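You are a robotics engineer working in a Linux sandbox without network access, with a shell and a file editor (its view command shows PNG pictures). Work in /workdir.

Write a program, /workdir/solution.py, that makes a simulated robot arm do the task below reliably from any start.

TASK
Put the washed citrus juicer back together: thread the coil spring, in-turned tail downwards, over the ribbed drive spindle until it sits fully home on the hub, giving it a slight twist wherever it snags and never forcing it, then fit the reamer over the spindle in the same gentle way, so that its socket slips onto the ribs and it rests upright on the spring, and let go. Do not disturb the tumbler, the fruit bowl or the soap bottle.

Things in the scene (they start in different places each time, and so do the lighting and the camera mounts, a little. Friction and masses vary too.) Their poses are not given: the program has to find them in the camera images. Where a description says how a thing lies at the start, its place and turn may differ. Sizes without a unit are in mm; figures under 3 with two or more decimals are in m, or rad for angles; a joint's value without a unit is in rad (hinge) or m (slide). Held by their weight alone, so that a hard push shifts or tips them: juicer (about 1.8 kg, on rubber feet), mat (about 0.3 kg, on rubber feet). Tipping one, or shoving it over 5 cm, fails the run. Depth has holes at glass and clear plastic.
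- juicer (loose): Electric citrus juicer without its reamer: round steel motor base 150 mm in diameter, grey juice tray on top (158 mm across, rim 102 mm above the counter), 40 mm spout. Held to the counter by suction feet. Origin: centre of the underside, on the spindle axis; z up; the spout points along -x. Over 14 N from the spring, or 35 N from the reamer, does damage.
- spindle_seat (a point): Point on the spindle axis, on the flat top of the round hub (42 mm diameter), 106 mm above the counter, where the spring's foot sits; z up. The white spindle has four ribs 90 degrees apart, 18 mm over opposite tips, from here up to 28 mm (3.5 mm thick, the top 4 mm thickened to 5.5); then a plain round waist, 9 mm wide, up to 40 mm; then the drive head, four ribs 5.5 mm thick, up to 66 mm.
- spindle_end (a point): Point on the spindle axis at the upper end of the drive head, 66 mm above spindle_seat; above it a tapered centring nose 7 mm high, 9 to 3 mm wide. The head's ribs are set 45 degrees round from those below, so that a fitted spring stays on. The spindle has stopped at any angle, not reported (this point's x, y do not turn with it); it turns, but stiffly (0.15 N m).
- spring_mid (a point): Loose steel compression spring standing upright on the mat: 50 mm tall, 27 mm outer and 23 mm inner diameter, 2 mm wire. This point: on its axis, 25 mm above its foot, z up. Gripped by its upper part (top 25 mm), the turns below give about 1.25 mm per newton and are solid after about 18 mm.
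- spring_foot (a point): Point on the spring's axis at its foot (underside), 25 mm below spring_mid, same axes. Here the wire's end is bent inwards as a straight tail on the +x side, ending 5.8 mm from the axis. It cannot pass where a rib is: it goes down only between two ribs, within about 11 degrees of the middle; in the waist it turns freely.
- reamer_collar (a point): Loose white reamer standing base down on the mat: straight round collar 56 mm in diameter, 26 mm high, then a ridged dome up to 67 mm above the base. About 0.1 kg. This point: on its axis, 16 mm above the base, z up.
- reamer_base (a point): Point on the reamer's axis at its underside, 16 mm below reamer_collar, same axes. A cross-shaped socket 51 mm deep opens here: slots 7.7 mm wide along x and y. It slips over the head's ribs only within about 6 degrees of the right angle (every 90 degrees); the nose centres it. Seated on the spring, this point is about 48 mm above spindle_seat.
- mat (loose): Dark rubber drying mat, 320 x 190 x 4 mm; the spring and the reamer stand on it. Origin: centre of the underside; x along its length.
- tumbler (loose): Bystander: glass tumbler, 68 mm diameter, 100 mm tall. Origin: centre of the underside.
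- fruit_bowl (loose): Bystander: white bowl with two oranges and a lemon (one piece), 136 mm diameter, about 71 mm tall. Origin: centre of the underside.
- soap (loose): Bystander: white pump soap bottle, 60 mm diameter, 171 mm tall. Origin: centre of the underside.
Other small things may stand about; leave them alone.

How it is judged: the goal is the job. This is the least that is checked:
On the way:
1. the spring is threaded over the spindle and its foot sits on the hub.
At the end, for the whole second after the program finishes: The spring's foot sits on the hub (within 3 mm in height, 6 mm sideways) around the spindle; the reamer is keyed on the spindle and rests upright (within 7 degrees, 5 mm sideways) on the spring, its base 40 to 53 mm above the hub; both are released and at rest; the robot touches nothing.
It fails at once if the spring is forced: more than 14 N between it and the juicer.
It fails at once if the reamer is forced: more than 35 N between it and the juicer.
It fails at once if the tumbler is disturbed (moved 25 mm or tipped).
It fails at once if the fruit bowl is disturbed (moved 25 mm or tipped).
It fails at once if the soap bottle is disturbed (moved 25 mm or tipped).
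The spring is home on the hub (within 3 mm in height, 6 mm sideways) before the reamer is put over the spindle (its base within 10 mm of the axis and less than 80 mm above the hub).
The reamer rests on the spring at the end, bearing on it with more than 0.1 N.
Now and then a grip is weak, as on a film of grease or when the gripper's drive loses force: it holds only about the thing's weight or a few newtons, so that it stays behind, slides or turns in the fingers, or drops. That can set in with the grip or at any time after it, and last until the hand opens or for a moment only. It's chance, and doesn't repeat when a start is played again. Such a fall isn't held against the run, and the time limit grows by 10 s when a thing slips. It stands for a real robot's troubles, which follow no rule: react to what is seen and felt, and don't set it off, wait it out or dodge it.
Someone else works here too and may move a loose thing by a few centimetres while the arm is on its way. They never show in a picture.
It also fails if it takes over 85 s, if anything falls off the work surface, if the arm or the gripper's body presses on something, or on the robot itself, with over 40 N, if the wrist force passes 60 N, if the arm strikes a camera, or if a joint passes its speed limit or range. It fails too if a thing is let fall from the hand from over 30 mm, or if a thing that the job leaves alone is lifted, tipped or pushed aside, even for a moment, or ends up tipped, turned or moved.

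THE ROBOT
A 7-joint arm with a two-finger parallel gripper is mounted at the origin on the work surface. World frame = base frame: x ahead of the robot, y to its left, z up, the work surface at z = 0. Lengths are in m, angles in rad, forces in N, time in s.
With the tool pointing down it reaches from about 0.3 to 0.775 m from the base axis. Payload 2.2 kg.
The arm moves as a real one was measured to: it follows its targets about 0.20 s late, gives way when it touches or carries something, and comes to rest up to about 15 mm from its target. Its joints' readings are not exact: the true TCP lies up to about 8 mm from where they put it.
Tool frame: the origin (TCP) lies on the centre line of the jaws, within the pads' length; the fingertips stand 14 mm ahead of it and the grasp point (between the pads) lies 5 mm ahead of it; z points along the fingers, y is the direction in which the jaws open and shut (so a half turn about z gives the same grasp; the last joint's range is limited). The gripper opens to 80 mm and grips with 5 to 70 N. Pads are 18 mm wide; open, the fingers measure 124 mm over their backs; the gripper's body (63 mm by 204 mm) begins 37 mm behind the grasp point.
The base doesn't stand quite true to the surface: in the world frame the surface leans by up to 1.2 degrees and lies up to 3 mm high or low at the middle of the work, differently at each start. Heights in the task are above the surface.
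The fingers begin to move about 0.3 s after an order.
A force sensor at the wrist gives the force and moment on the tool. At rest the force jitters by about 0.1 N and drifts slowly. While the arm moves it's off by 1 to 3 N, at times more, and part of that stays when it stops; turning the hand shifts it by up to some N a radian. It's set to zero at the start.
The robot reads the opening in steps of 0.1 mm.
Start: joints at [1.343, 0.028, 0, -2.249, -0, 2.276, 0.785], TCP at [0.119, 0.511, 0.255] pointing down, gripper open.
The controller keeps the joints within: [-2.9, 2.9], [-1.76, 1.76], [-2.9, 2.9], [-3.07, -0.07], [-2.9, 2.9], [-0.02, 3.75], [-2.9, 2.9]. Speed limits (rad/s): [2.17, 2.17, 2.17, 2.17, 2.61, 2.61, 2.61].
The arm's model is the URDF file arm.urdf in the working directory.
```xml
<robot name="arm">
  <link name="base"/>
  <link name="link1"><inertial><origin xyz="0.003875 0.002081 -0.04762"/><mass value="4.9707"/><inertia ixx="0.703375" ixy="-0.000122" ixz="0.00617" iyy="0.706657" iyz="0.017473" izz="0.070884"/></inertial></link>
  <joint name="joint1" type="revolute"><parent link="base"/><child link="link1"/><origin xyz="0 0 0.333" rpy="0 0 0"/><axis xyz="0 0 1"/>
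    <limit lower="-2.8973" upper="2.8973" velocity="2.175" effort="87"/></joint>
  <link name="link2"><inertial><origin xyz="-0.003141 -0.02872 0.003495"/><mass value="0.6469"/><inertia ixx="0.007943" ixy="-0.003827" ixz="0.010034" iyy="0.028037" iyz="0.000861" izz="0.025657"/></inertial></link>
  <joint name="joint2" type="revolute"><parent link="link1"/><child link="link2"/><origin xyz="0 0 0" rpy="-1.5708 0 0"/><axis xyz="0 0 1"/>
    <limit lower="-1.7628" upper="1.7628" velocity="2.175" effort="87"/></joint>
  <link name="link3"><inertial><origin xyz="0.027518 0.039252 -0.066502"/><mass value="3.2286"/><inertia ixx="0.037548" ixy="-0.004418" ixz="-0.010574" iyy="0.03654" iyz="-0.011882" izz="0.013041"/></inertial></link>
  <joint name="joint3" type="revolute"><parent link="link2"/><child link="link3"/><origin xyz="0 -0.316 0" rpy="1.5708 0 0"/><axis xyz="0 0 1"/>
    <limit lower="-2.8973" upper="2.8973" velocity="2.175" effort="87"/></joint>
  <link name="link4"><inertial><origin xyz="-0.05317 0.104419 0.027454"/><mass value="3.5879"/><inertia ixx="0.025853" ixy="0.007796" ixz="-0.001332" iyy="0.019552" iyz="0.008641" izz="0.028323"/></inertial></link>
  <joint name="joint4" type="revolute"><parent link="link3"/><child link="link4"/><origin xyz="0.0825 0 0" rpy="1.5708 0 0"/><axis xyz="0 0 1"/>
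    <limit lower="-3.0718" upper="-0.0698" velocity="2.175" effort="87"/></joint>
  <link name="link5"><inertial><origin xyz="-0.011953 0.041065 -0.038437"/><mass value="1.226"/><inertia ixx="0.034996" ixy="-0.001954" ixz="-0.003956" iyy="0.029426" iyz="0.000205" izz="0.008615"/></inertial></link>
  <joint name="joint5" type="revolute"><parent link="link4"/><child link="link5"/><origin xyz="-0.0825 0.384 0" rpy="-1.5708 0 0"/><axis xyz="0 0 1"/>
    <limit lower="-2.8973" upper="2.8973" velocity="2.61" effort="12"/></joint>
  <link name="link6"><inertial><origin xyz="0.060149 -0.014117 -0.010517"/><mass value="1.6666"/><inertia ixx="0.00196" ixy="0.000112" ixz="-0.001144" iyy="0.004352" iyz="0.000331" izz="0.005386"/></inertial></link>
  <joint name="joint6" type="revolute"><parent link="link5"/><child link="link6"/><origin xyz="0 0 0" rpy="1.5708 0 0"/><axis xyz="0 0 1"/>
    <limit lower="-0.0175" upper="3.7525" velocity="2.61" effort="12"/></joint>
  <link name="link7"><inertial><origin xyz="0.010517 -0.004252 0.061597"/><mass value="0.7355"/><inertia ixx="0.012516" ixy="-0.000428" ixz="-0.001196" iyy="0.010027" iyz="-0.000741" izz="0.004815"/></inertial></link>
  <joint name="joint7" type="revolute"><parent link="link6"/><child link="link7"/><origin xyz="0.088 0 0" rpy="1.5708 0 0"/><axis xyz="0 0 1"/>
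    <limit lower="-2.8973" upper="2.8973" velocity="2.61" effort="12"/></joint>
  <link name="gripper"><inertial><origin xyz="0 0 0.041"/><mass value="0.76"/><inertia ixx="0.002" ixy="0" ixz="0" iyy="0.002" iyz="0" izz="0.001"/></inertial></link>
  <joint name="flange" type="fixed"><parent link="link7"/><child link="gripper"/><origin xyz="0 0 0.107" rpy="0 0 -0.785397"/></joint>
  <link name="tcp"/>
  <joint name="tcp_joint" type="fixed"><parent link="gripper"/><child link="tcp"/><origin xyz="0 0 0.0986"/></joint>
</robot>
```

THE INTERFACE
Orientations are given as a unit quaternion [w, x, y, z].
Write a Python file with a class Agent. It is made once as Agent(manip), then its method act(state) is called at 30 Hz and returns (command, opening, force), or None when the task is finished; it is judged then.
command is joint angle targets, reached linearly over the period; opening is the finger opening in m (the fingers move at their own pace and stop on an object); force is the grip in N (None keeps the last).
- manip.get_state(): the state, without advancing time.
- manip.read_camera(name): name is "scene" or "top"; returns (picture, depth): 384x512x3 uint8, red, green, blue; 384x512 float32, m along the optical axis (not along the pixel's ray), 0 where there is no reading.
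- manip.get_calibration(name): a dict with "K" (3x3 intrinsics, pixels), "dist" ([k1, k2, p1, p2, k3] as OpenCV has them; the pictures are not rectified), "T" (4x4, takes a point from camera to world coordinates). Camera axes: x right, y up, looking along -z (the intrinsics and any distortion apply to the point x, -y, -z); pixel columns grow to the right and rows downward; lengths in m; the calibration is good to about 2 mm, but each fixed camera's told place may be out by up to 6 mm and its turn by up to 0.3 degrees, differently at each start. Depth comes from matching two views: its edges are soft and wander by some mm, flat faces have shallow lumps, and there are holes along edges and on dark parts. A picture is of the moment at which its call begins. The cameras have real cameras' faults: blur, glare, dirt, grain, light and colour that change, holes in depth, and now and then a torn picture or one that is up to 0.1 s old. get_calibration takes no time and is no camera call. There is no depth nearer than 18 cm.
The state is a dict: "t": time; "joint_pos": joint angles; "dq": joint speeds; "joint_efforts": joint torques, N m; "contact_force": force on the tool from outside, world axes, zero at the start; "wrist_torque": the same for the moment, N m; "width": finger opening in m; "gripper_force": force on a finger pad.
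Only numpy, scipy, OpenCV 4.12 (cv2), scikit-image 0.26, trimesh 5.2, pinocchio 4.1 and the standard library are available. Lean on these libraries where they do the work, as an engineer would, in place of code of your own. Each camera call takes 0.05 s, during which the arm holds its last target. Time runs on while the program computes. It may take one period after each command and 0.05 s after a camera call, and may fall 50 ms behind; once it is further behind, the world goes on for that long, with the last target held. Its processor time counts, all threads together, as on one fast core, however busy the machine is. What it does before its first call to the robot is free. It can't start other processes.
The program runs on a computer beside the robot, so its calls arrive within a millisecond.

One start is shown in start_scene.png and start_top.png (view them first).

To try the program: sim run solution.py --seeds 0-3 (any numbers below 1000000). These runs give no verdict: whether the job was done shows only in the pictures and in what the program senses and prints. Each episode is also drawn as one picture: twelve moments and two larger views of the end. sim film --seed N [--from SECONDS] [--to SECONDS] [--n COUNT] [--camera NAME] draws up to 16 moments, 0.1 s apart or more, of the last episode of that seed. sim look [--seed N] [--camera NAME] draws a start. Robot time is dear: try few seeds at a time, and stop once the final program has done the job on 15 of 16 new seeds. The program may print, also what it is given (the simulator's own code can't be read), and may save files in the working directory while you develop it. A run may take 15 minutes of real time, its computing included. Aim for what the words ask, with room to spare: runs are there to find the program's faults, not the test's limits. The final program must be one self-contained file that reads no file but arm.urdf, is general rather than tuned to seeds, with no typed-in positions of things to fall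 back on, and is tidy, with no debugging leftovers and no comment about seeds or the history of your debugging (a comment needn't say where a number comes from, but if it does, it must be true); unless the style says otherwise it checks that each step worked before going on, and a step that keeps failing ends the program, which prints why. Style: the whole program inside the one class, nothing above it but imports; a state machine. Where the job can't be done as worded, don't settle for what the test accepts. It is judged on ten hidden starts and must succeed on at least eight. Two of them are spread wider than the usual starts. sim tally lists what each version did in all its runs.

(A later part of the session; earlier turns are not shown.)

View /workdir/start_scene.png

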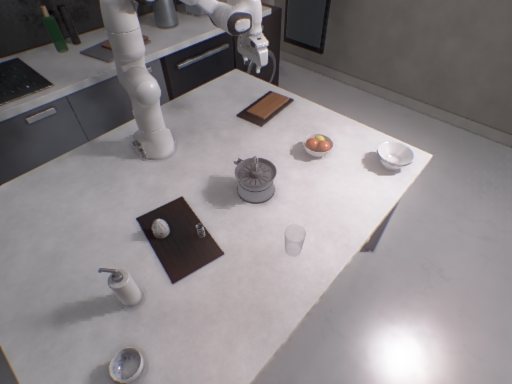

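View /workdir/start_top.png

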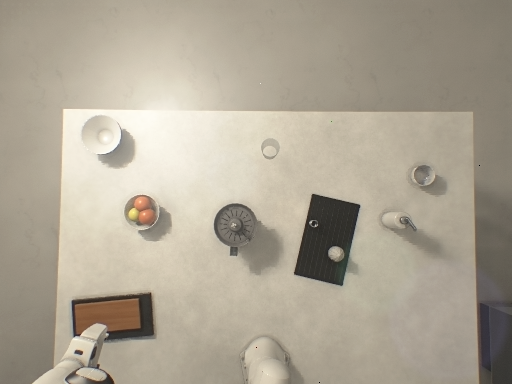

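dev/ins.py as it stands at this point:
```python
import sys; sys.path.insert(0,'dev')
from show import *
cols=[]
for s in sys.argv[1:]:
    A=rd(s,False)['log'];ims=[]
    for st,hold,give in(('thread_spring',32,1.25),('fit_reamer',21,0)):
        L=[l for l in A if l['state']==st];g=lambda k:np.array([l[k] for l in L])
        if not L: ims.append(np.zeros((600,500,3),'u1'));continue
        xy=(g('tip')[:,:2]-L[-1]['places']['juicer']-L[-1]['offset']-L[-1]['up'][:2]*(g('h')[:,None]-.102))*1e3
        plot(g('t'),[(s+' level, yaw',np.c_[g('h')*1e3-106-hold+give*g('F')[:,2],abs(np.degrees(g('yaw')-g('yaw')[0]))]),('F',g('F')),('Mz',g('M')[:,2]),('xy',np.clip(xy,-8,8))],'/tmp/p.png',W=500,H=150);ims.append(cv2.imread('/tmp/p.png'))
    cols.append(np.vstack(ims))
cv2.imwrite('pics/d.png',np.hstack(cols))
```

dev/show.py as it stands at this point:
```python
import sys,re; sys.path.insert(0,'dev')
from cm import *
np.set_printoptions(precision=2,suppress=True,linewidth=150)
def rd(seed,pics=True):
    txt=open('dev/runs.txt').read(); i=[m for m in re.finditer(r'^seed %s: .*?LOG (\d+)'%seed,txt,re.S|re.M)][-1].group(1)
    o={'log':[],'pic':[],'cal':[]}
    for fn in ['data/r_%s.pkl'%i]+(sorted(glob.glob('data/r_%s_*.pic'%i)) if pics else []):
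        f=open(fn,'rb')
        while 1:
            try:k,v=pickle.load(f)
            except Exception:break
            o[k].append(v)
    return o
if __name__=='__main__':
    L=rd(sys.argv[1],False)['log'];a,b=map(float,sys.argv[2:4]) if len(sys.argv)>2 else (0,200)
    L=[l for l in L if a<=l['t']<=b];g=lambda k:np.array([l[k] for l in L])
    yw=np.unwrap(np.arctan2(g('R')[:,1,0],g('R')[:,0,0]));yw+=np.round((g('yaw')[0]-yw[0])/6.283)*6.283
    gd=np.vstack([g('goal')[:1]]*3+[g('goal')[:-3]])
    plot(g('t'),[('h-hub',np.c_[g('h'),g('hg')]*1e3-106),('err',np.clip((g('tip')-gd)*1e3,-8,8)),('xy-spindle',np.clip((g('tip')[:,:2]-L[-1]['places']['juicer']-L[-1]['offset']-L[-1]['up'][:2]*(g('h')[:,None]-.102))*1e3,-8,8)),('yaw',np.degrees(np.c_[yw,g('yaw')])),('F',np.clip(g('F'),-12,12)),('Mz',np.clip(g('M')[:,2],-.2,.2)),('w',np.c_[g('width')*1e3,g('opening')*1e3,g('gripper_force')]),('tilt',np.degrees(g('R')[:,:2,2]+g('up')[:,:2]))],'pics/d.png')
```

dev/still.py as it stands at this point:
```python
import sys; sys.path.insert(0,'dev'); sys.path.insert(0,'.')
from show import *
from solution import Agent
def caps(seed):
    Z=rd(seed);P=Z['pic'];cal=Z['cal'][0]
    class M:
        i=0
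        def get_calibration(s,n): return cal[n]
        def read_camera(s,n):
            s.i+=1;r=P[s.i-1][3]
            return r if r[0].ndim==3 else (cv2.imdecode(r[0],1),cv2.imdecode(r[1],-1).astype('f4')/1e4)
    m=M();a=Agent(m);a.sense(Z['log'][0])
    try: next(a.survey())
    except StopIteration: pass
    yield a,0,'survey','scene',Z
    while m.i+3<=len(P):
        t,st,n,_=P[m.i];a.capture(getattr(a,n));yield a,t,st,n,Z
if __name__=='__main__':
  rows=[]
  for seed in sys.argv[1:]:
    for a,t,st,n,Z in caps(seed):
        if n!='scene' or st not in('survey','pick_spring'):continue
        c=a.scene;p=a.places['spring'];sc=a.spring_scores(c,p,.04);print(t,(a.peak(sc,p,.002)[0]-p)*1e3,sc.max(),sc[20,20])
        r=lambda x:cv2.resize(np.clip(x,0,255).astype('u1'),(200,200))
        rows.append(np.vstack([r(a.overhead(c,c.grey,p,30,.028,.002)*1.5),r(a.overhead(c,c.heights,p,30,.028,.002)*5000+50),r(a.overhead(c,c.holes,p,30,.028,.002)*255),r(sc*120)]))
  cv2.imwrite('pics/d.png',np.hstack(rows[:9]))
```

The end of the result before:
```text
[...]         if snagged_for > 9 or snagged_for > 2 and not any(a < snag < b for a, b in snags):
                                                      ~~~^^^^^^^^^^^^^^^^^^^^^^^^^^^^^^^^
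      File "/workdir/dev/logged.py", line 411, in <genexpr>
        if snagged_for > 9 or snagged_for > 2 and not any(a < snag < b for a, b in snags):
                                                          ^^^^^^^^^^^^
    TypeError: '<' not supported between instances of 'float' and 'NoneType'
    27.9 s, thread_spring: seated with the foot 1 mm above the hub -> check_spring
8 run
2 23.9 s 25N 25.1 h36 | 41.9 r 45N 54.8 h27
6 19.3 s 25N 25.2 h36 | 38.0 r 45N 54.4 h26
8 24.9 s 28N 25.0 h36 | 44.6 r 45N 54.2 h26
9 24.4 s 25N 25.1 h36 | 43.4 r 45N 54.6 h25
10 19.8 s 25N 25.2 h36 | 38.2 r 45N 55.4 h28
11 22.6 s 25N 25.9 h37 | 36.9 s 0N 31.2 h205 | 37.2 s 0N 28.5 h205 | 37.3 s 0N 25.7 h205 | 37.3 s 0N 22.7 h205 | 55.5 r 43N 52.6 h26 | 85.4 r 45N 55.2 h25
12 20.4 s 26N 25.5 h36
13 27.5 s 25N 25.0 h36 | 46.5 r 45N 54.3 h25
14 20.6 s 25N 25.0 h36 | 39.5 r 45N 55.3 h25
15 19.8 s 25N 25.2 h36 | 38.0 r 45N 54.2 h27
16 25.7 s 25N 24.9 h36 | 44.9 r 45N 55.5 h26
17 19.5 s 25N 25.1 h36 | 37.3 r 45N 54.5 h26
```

```bash
cd /workdir; python3 dev/ins.py 11 12 17 10; cp pics/d.png pics/e.png; python3 dev/show.py 11 0 62; cp pics/d.png pics/f.png; python3 dev/show.py 17 0 44
```

View /workdir/pics/e.png

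View /workdir/pics/f.png

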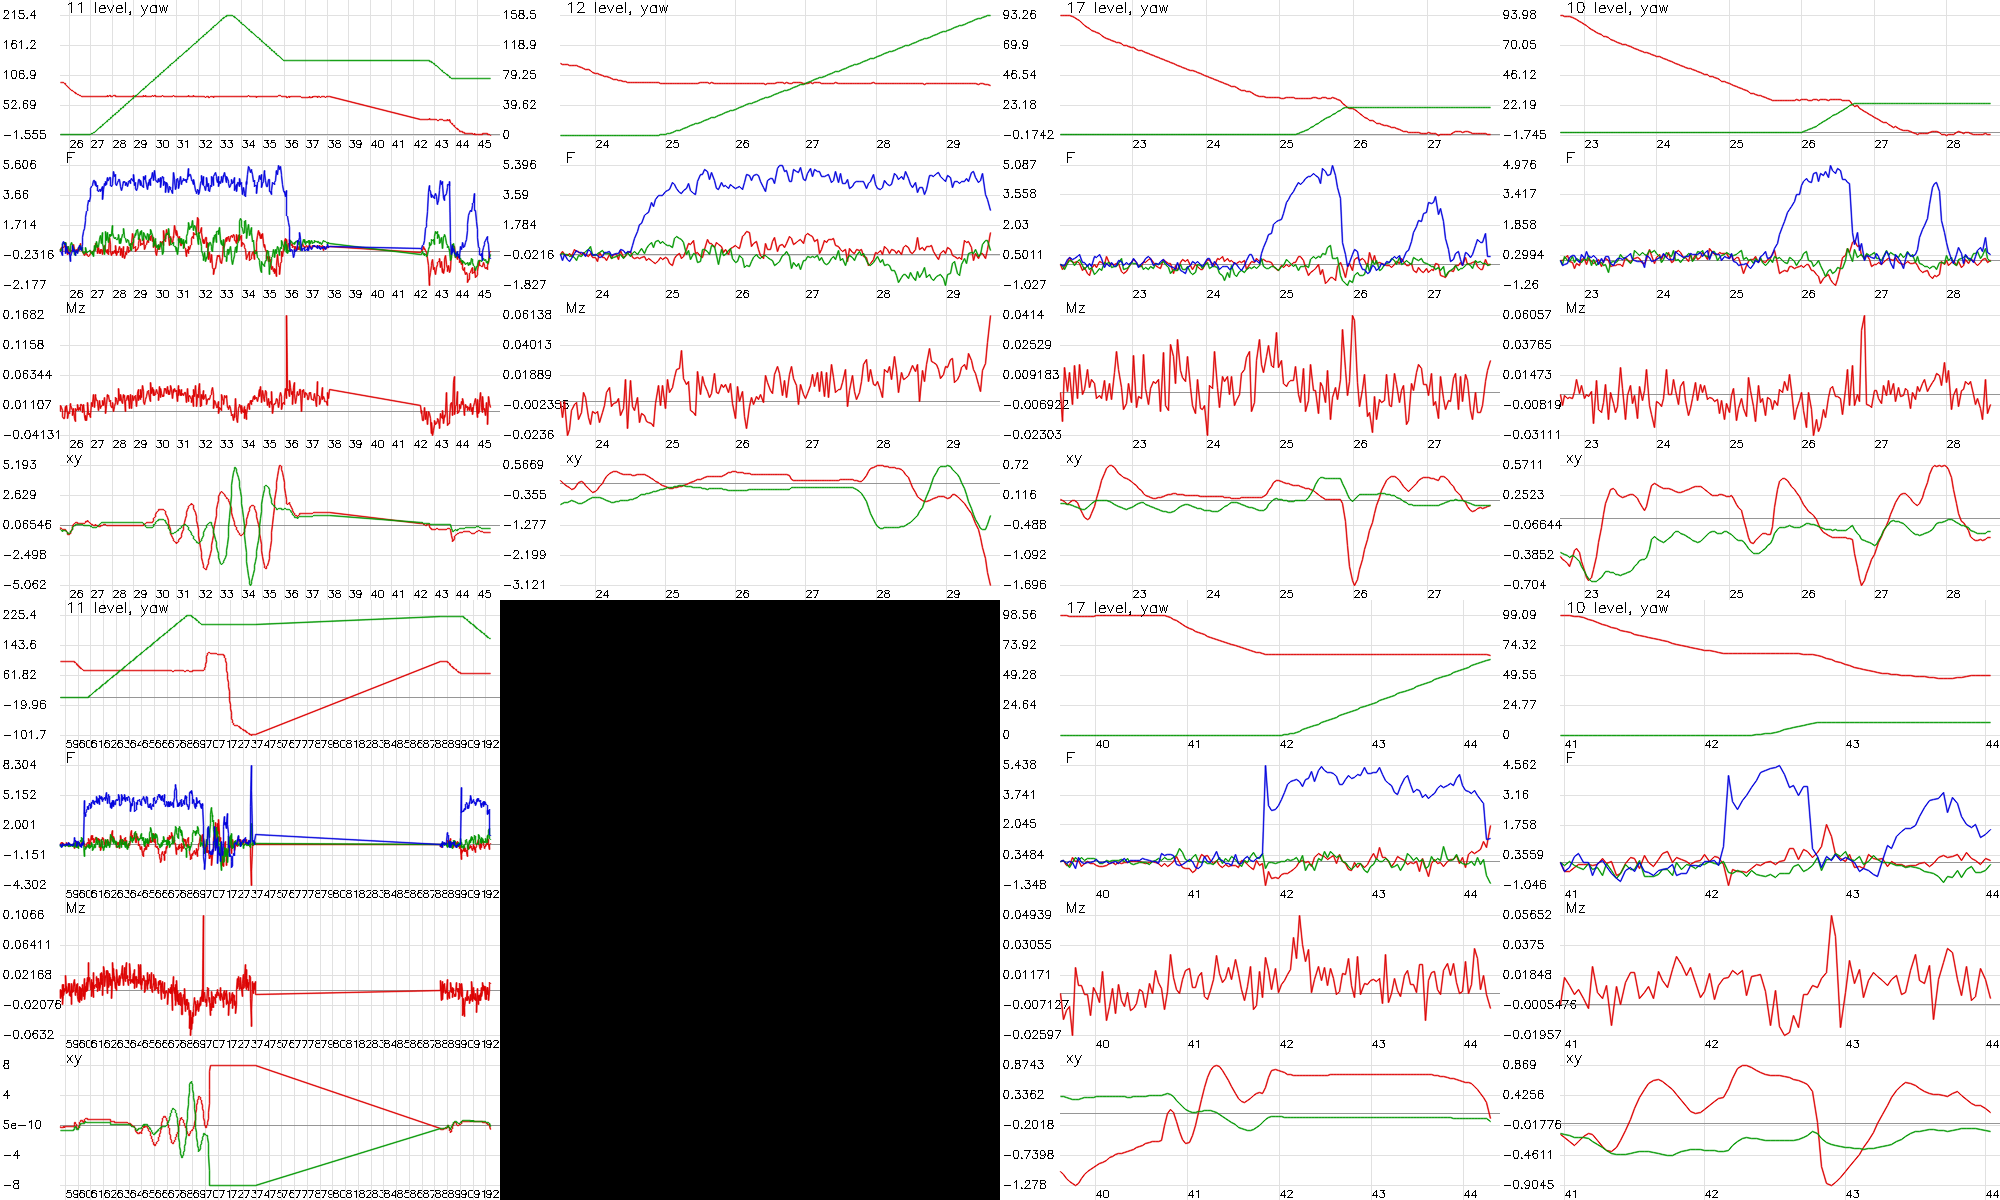

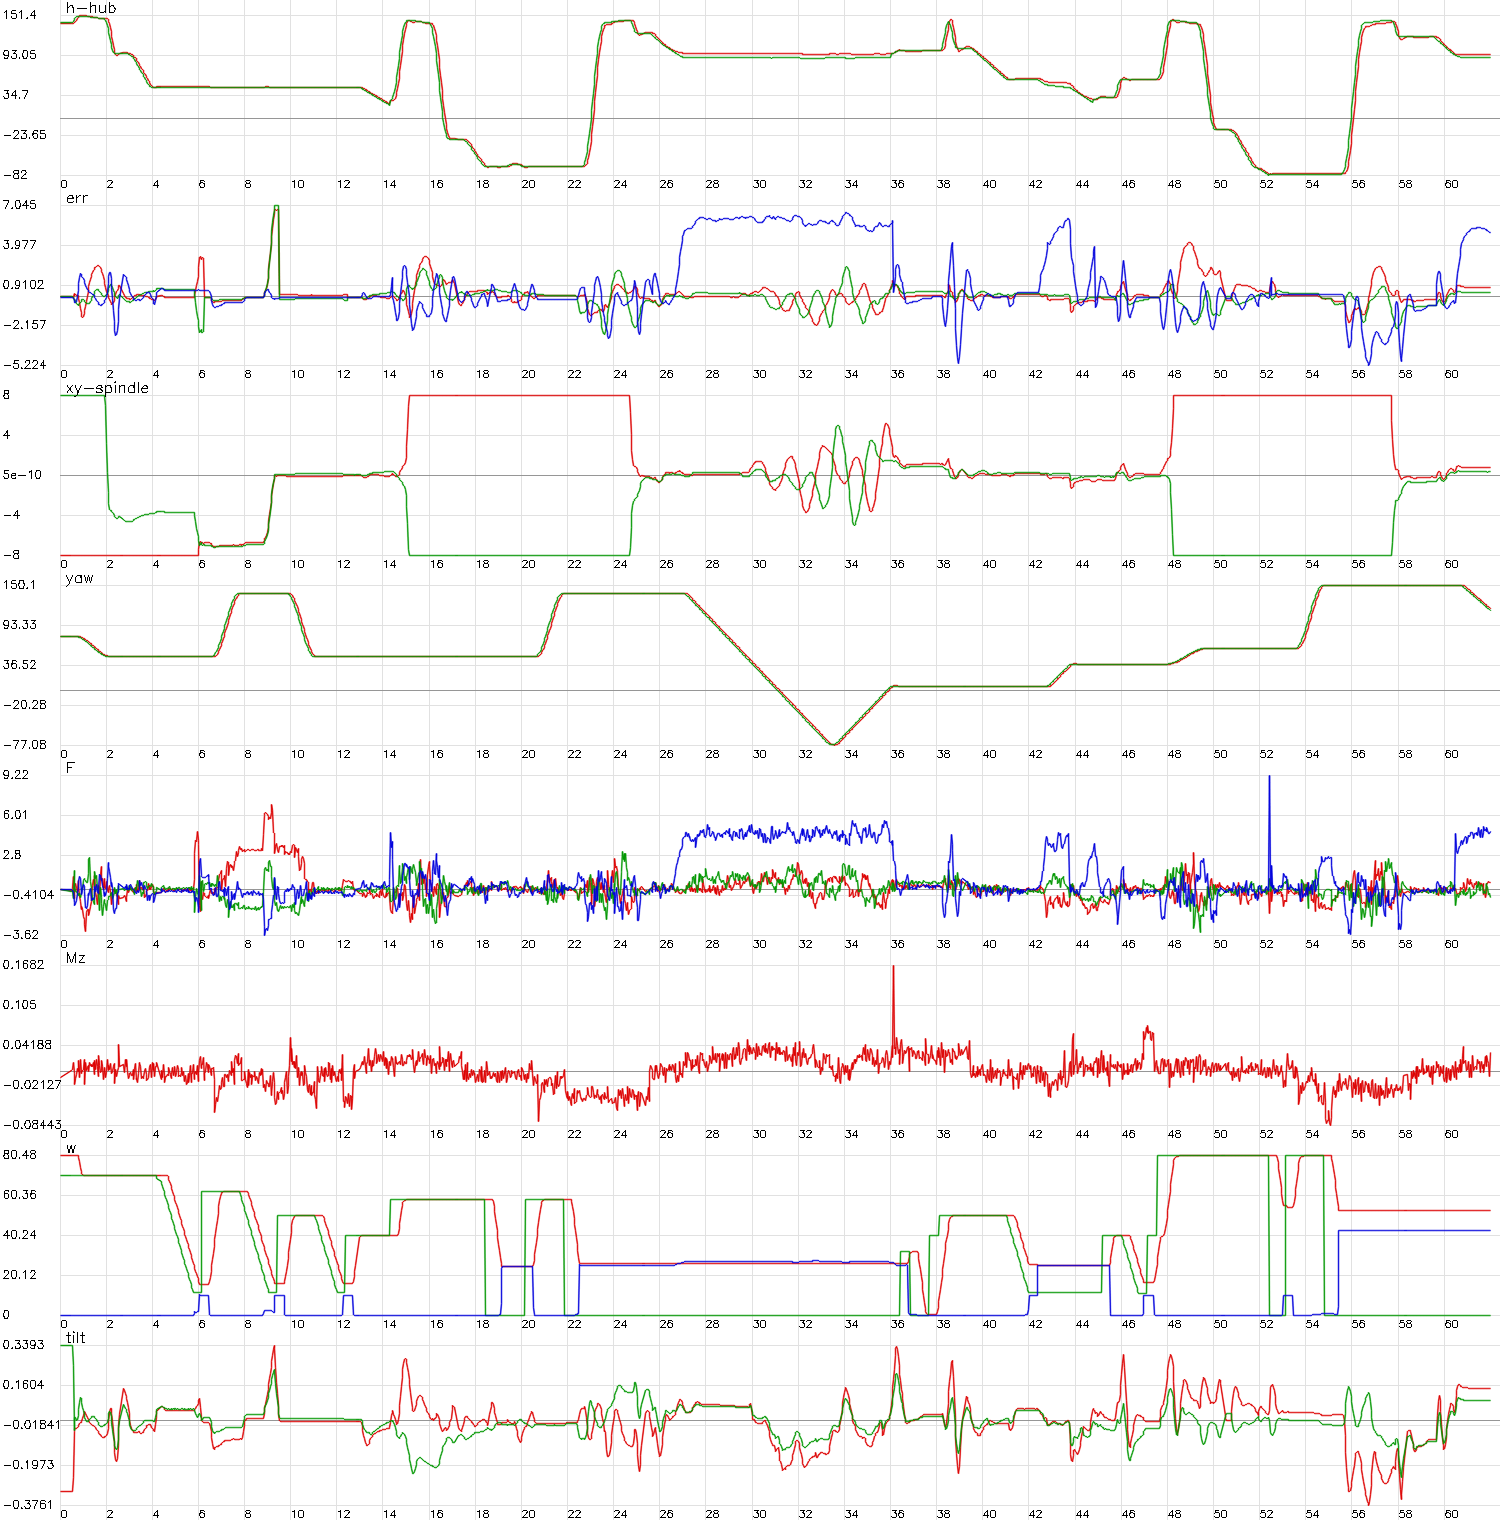

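```bash
cd /workdir; cat > /tmp/e.py <<'E'
import sys; sys.path.insert(0,'dev')
from still import *
np.set_printoptions(precision=1)
rows=[]
for seed in sys.argv[1:]:
    g=caps(seed);a,t,st,n,Z=next(g);L=Z['log'];p=None
    print(seed,'shift',a.scene.shift*1e3,'planes',a.top.plane*1e3,a.scene.plane*1e3,'offset',L[-1]['offset']*1e3,'reamer scene-top',(a.find_reamer(a.scene,a.places['reamer'],.03)-a.places['reamer'])*1e3)
    for l in L:
        k=str(l['places'])
        if k!=p:print('  ',l['t'],{k:v*1e3 for k,v in l['places'].items()});p=k
    r=[]
    for th,h,half,rad in(('juicer',.102,.1,.079),('reamer',.03,.05,.028),('spring',.03,.05,.0135)):
        c=a.top;im=np.dstack([a.overhead(c,c.rgb[...,k],a.places[th],150,h,half/150) for k in (2,1,0)]).astype('u1');cv2.circle(im,(150,150),int(rad/half*150),(0,0,255));r.append(im)
        hh=a.overhead(c,c.heights,a.places[th],150,h,half/150);im=cv2.applyColorMap(np.clip(hh/(h*2)*255,0,255).astype('u1'),20);cv2.circle(im,(150,150),int(rad/half*150),(255,255,255));r.append(im)
    rows.append(np.hstack(r))
cv2.imwrite('pics/e.png',np.vstack(rows))
E
python3 /tmp/e.py 11 12 9 10; python3 dev/show.py 12 0 30
```

View /workdir/pics/e.png

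View /workdir/pics/d.png

```text
11 shift [ 2.7 -2.9] planes [ 4.9 -7.8 -3.4] [ 5.3 -7.6 -6.6] offset [10.8  3.1] reamer scene-top [ 2.5 -0.1]
   0.0 {'juicer': array([441.9, 271.4]), 'reamer': array([ 458.4, -275.6]), 'spring': array([ 604.3, -189.7])}
12 shift [ 3.8 -6.7] planes [13.7 -6.7 -0.7] [ 14.9 -11.3 -16.9] offset [  6.5 -12.5] reamer scene-top [-4.1  6. ]
   0.0 {'juicer': array([ 564.8, -200.5]), 'reamer': array([531.3, 318.1]), 'spring': array([431.7, 344. ])}
9 shift [-9.6  1.7] planes [-13.   -6.7   8.3] [-12.5  -2.    7.3] offset [-4.4 -5.3] reamer scene-top [ 0.9 -2.3]
   0.0 {'juicer': array([ 506.8, -182.1]), 'reamer': array([484.1, 274.7]), 'spring': array([607.1, 374. ])}
10 shift [5.5 3.6] planes [-15.1  11.3   7.6] [-11.   10.7  11.5] offset [ 3.2 -4.1] reamer scene-top [ 0.4 -3. ]
   0.0 {'juicer': array([528.2, 134.1]), 'reamer': array([ 512.2, -240.7]), 'spring': array([ 613.2, -285.7])}
```

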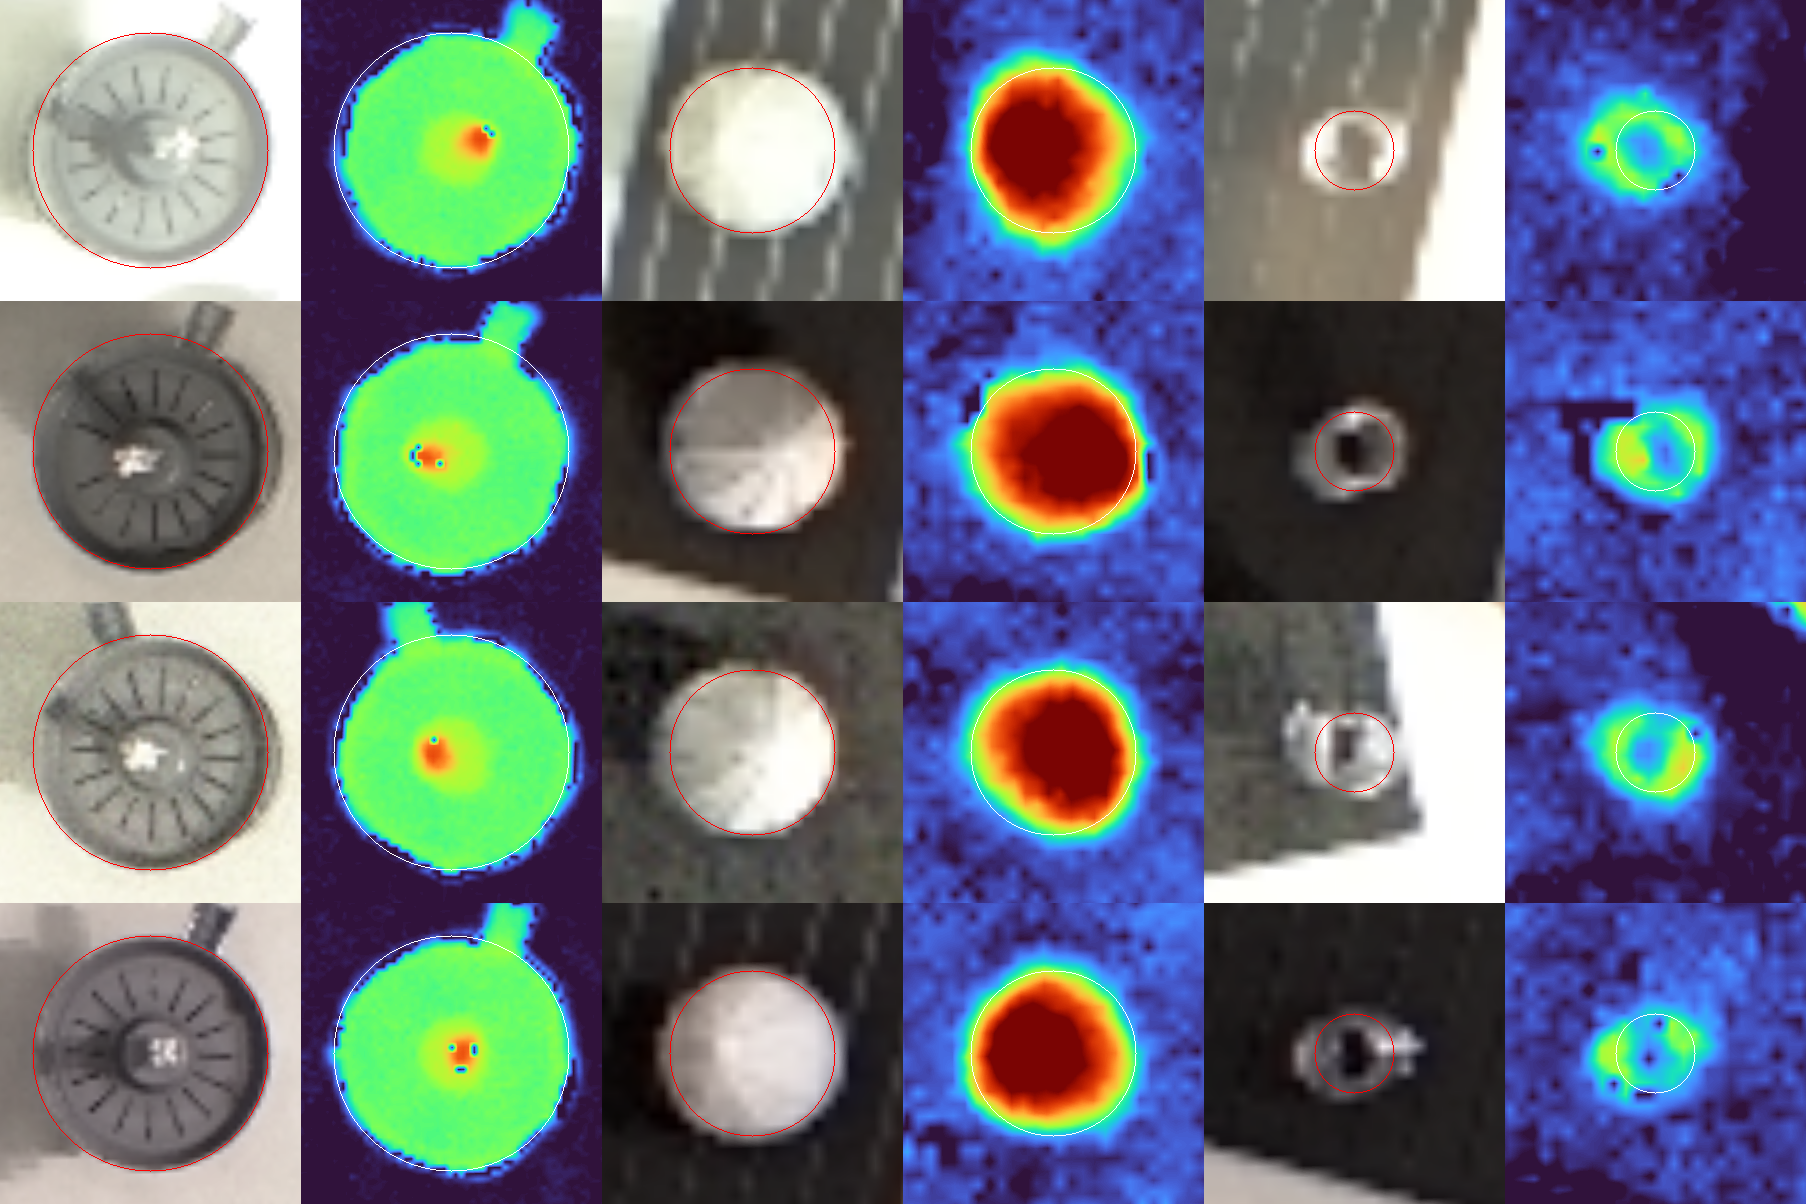

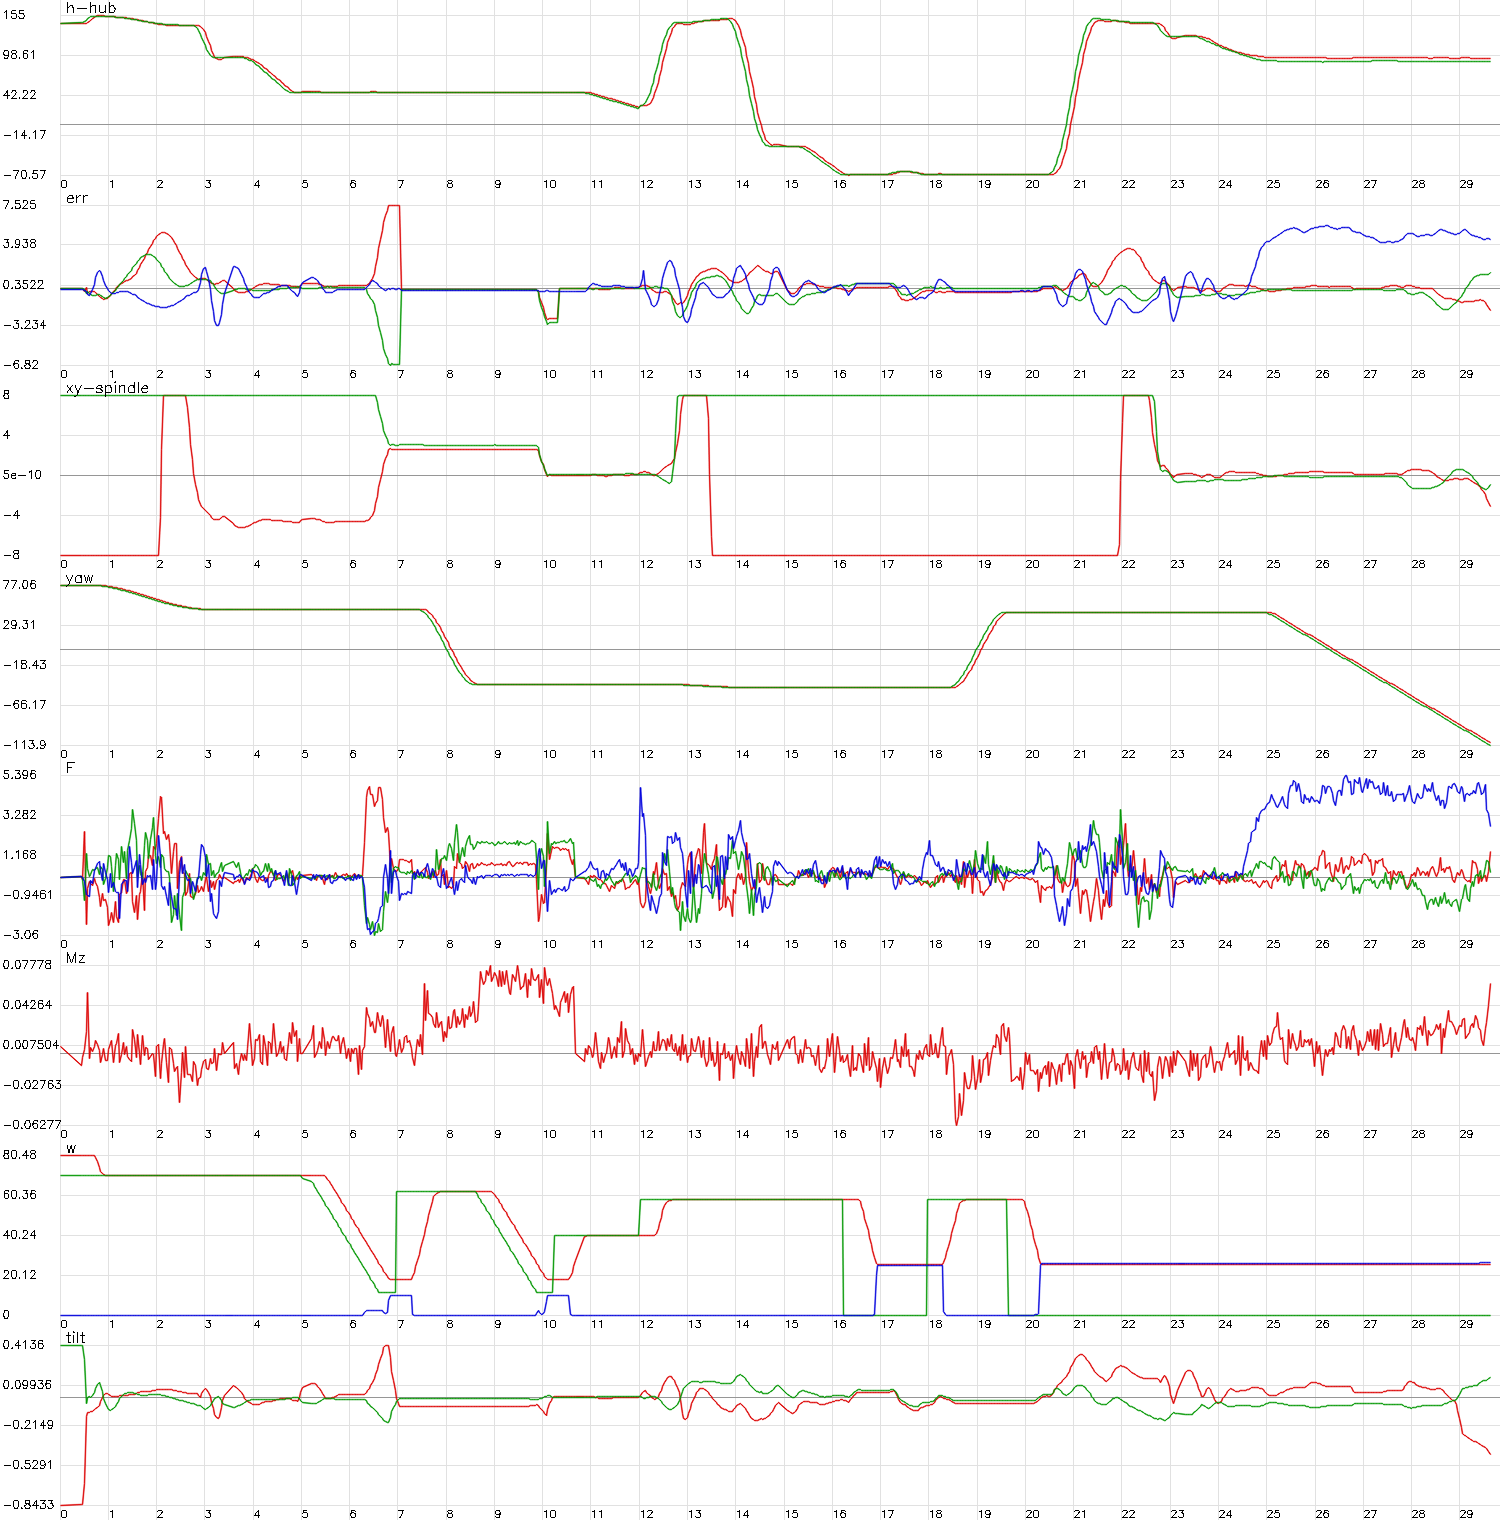

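```bash
cd /workdir; cat > /tmp/f.py <<'E'
import sys; sys.path.insert(0,'dev')
from still import *
np.set_printoptions(precision=2)
rows=[]
for seed in '2 6 8 9 10 13 14 15 16'.split():
    for a,t,st,n,Z in caps(seed):
        if n!='top':continue
        l=min(Z['log'],key=lambda l:abs(l['t']-t));c=a.top;H=l['h']+.3;p=l['tip'][:2]-l['R'][:2,2]*.3-l['offset']
        for it in range(2):
            hh=a.overhead(c,c.heights,p,60,H,.001);H=np.median(hh[45:75,45:75])
        g=a.overhead(c,c.grey,p,60,H,.001);dx,dy=np.gradient(cv2.GaussianBlur(np.log(g+20),(0,0),1));x,y=np.mgrid[-60:61,-60:61];e=((dx*x+dy*y)/(np.hypot(x,y)+1e-6)).astype('f4')
        R=np.arange(.026,.046,.001);sc=[cv2.filter2D(e,-1,a.ring(r,.001,.001))[45:76,45:76] for r in R];k=np.argmax([s.max() for s in sc])
        print(seed,st,'above tip %.1f'%((H-l['h'])*1e3),R[k],a.peak(sc[k],np.zeros(2),.001)[0]*1e3,sc[k].max())
        rows.append(cv2.resize(g.astype('u1'),(240,240)))
cv2.imwrite('pics/e.png',np.vstack([np.hstack(rows[:6]),np.hstack(rows[6:12])]))
for s in (11,12,10,13,14,15,17):
    L=rd(s,False)['log']
    for i in range(5,len(L)):
        if L[i]['gripper_force']>7>=L[i-1]['gripper_force'] and L[i]['h']<.05: print(s,' '.join('%.1f/%.2f'%(l['width']*1e3,l['gripper_force']) for l in L[i-8:i+2]))
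E
python3 /tmp/f.py
```

View /workdir/pics/e.png

```text
2 feel_spindle above tip 295.0 0.032 [7.12 0.64] 0.12357166
2 check_reamer above tip 292.1 0.033 [5.93 0.7 ] 0.13825724
6 check_reamer above tip 169.0 0.04300000000000001 [ 5.74 -3.45] 0.027313692
8 feel_spindle above tip -247.7 0.04400000000000001 [-15.   5.] 0.0011254073
8 check_reamer above tip -250.2 0.028 [ 9. 15.] 0.0002939123
9 feel_spindle above tip 296.8 0.034 [4.09 5.51] 0.14912477
9 check_reamer above tip 294.3 0.034 [ 3.41 -0.4 ] 0.13705951
10 check_reamer above tip 293.8 0.033 [ 5.29 -3.51] 0.11108768
13 feel_spindle above tip 295.0 0.034 [2.8  4.53] 0.16126586
13 check_reamer above tip 292.8 0.034 [-0.95 -3.  ] 0.1670516
14 check_reamer above tip 293.8 0.034 [ 1.27 -1.82] 0.16973968
15 check_reamer above tip 292.9 0.032 [ 5.44 -4.9 ] 0.12899987
16 feel_spindle above tip 292.3 0.034 [-0.45  2.05] 0.1607201
16 check_reamer above tip 293.6 0.034 [ 4.7  -3.05] 0.15927501
11 48.8/0.00 45.6/0.00 42.3/0.00 39.0/0.00 35.7/0.00 32.4/0.02 29.1/0.35 25.8/5.97 24.4/23.31 24.3/24.34
11 51.9/0.00 48.8/0.00 45.6/0.00 42.3/0.14 39.0/0.18 35.7/0.38 32.4/0.62 29.1/0.88 26.1/25.33 25.9/25.05
11 78.9/0.00 76.6/0.00 73.9/0.00 70.8/0.00 67.6/0.00 64.3/0.00 61.0/0.00 57.7/0.08 54.9/9.98 54.8/9.89
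11 76.6/0.58 73.9/0.54 70.8/0.47 67.6/0.41 64.3/0.34 61.0/0.29 57.7/0.26 54.4/4.04 52.7/42.61 52.6/42.59
11 78.9/0.00 76.6/0.59 73.9/0.52 70.8/0.41 67.6/0.31 64.3/0.27 61.0/0.21 57.7/0.20 55.5/10.03 55.5/10.00
11 78.9/0.00 76.6/0.00 73.9/0.00 70.8/0.00 67.6/0.00 64.3/0.00 61.0/0.01 57.7/0.73 55.3/45.05 55.2/45.00
12 51.9/0.00 48.8/0.00 45.6/0.00 42.3/0.00 39.0/0.00 35.7/0.00 32.4/0.00 29.1/0.29 25.8/19.77 25.3/25.00
12 51.9/0.00 48.8/0.00 45.6/0.00 42.3/0.00 39.0/0.00 35.7/0.22 32.4/0.23 29.1/0.85 25.9/24.83 25.7/25.93
10 48.8/0.00 45.6/0.00 42.3/0.00 39.0/0.00 35.7/0.00 32.4/0.00 29.0/0.17 25.8/6.56 24.9/24.84 24.9/24.85
10 51.9/0.00 48.8/0.00 45.6/0.00 42.3/0.00 39.0/0.00 35.7/0.17 32.4/0.24 29.1/0.21 25.8/16.94 25.2/25.00
10 76.6/0.00 73.9/0.00 70.8/0.00 67.6/0.67 64.3/0.20 61.0/0.35 57.7/0.19 54.5/6.95 54.5/10.00 54.5/10.00
10 78.9/0.00 76.6/0.00 73.9/0.00 70.8/0.00 67.6/0.00 64.3/0.00 61.0/0.01 57.7/0.21 55.6/45.04 55.5/45.00
13 51.9/0.00 48.8/0.00 45.6/0.00 42.3/0.00 39.0/0.00 35.7/0.00 32.4/0.00 29.1/0.21 25.8/17.44 25.3/25.00
13 48.8/0.00 45.6/0.00 42.3/0.00 39.0/0.00 35.7/0.00 32.4/0.00 29.0/0.00 25.8/6.83 25.0/25.00 25.0/25.00
13 78.9/0.00 76.6/0.00 73.9/0.00 70.8/0.00 67.6/0.00 64.3/0.00 61.0/0.15 57.7/0.16 56.3/10.01 56.3/10.00
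13 78.9/0.00 76.6/0.00 73.9/0.00 70.8/0.00 67.6/0.00 64.3/0.00 61.0/0.05 57.7/0.16 54.5/38.12 54.3/45.00
14 51.9/0.00 48.8/0.00 45.6/0.00 42.3/0.00 39.0/0.00 35.7/0.00 32.4/0.35 29.1/0.27 25.9/26.34 25.5/27.67
14 48.8/0.00 45.6/0.00 42.3/0.00 39.0/0.00 35.7/0.00 32.4/0.00 29.0/0.18 25.8/6.86 25.0/24.87 25.0/24.86
14 78.9/0.00 76.6/0.00 73.9/0.00 70.8/0.00 67.6/0.00 64.3/0.00 61.0/0.00 57.7/0.74 54.9/10.02 54.9/9.92
14 78.9/0.00 76.6/0.00 73.9/0.00 70.8/0.00 67.6/0.23 64.3/0.21 61.0/0.20 57.7/0.19 55.4/45.04 55.3/45.00
15 51.9/0.00 48.8/0.00 45.6/0.00 42.3/0.00 39.0/0.00 35.7/0.23 32.4/0.44 29.1/0.65 25.8/12.90 25.1/25.22
15 51.9/0.00 48.8/0.00 45.6/0.00 42.3/0.00 39.0/0.00 35.7/0.00 32.4/0.07 29.1/0.18 25.8/14.96 25.2/25.00
15 78.9/0.00 76.6/0.00 73.9/0.00 70.8/0.00 67.6/0.00 64.3/0.38 61.0/0.33 57.7/0.23 56.3/10.00 56.3/9.99
15 78.9/0.00 76.6/0.00 73.9/0.00 70.8/0.00 67.6/0.00 64.3/0.00 61.0/0.46 57.7/1.30 54.5/30.19 54.2/45.00
17 48.8/0.00 45.6/0.00 42.3/0.00 39.0/0.00 35.7/0.00 32.4/0.00 29.0/0.00 25.7/2.59 24.9/25.00 24.9/25.00
17 51.9/0.00 48.8/0.00 45.6/0.00 42.3/0.00 39.0/0.00 35.7/0.00 32.4/0.00 29.0/0.00 25.8/10.81 25.1/24.72
17 78.9/0.00 76.6/0.00 73.9/0.00 70.8/0.00 67.6/0.00 64.3/0.00 61.0/0.22 57.7/0.23 56.2/10.01 56.2/10.00
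17 78.9/0.00 76.6/0.00 73.9/0.00 70.8/0.00 67.6/0.00 64.3/0.00 61.0/0.00 57.7/0.36 54.7/45.25 54.5/45.00
```

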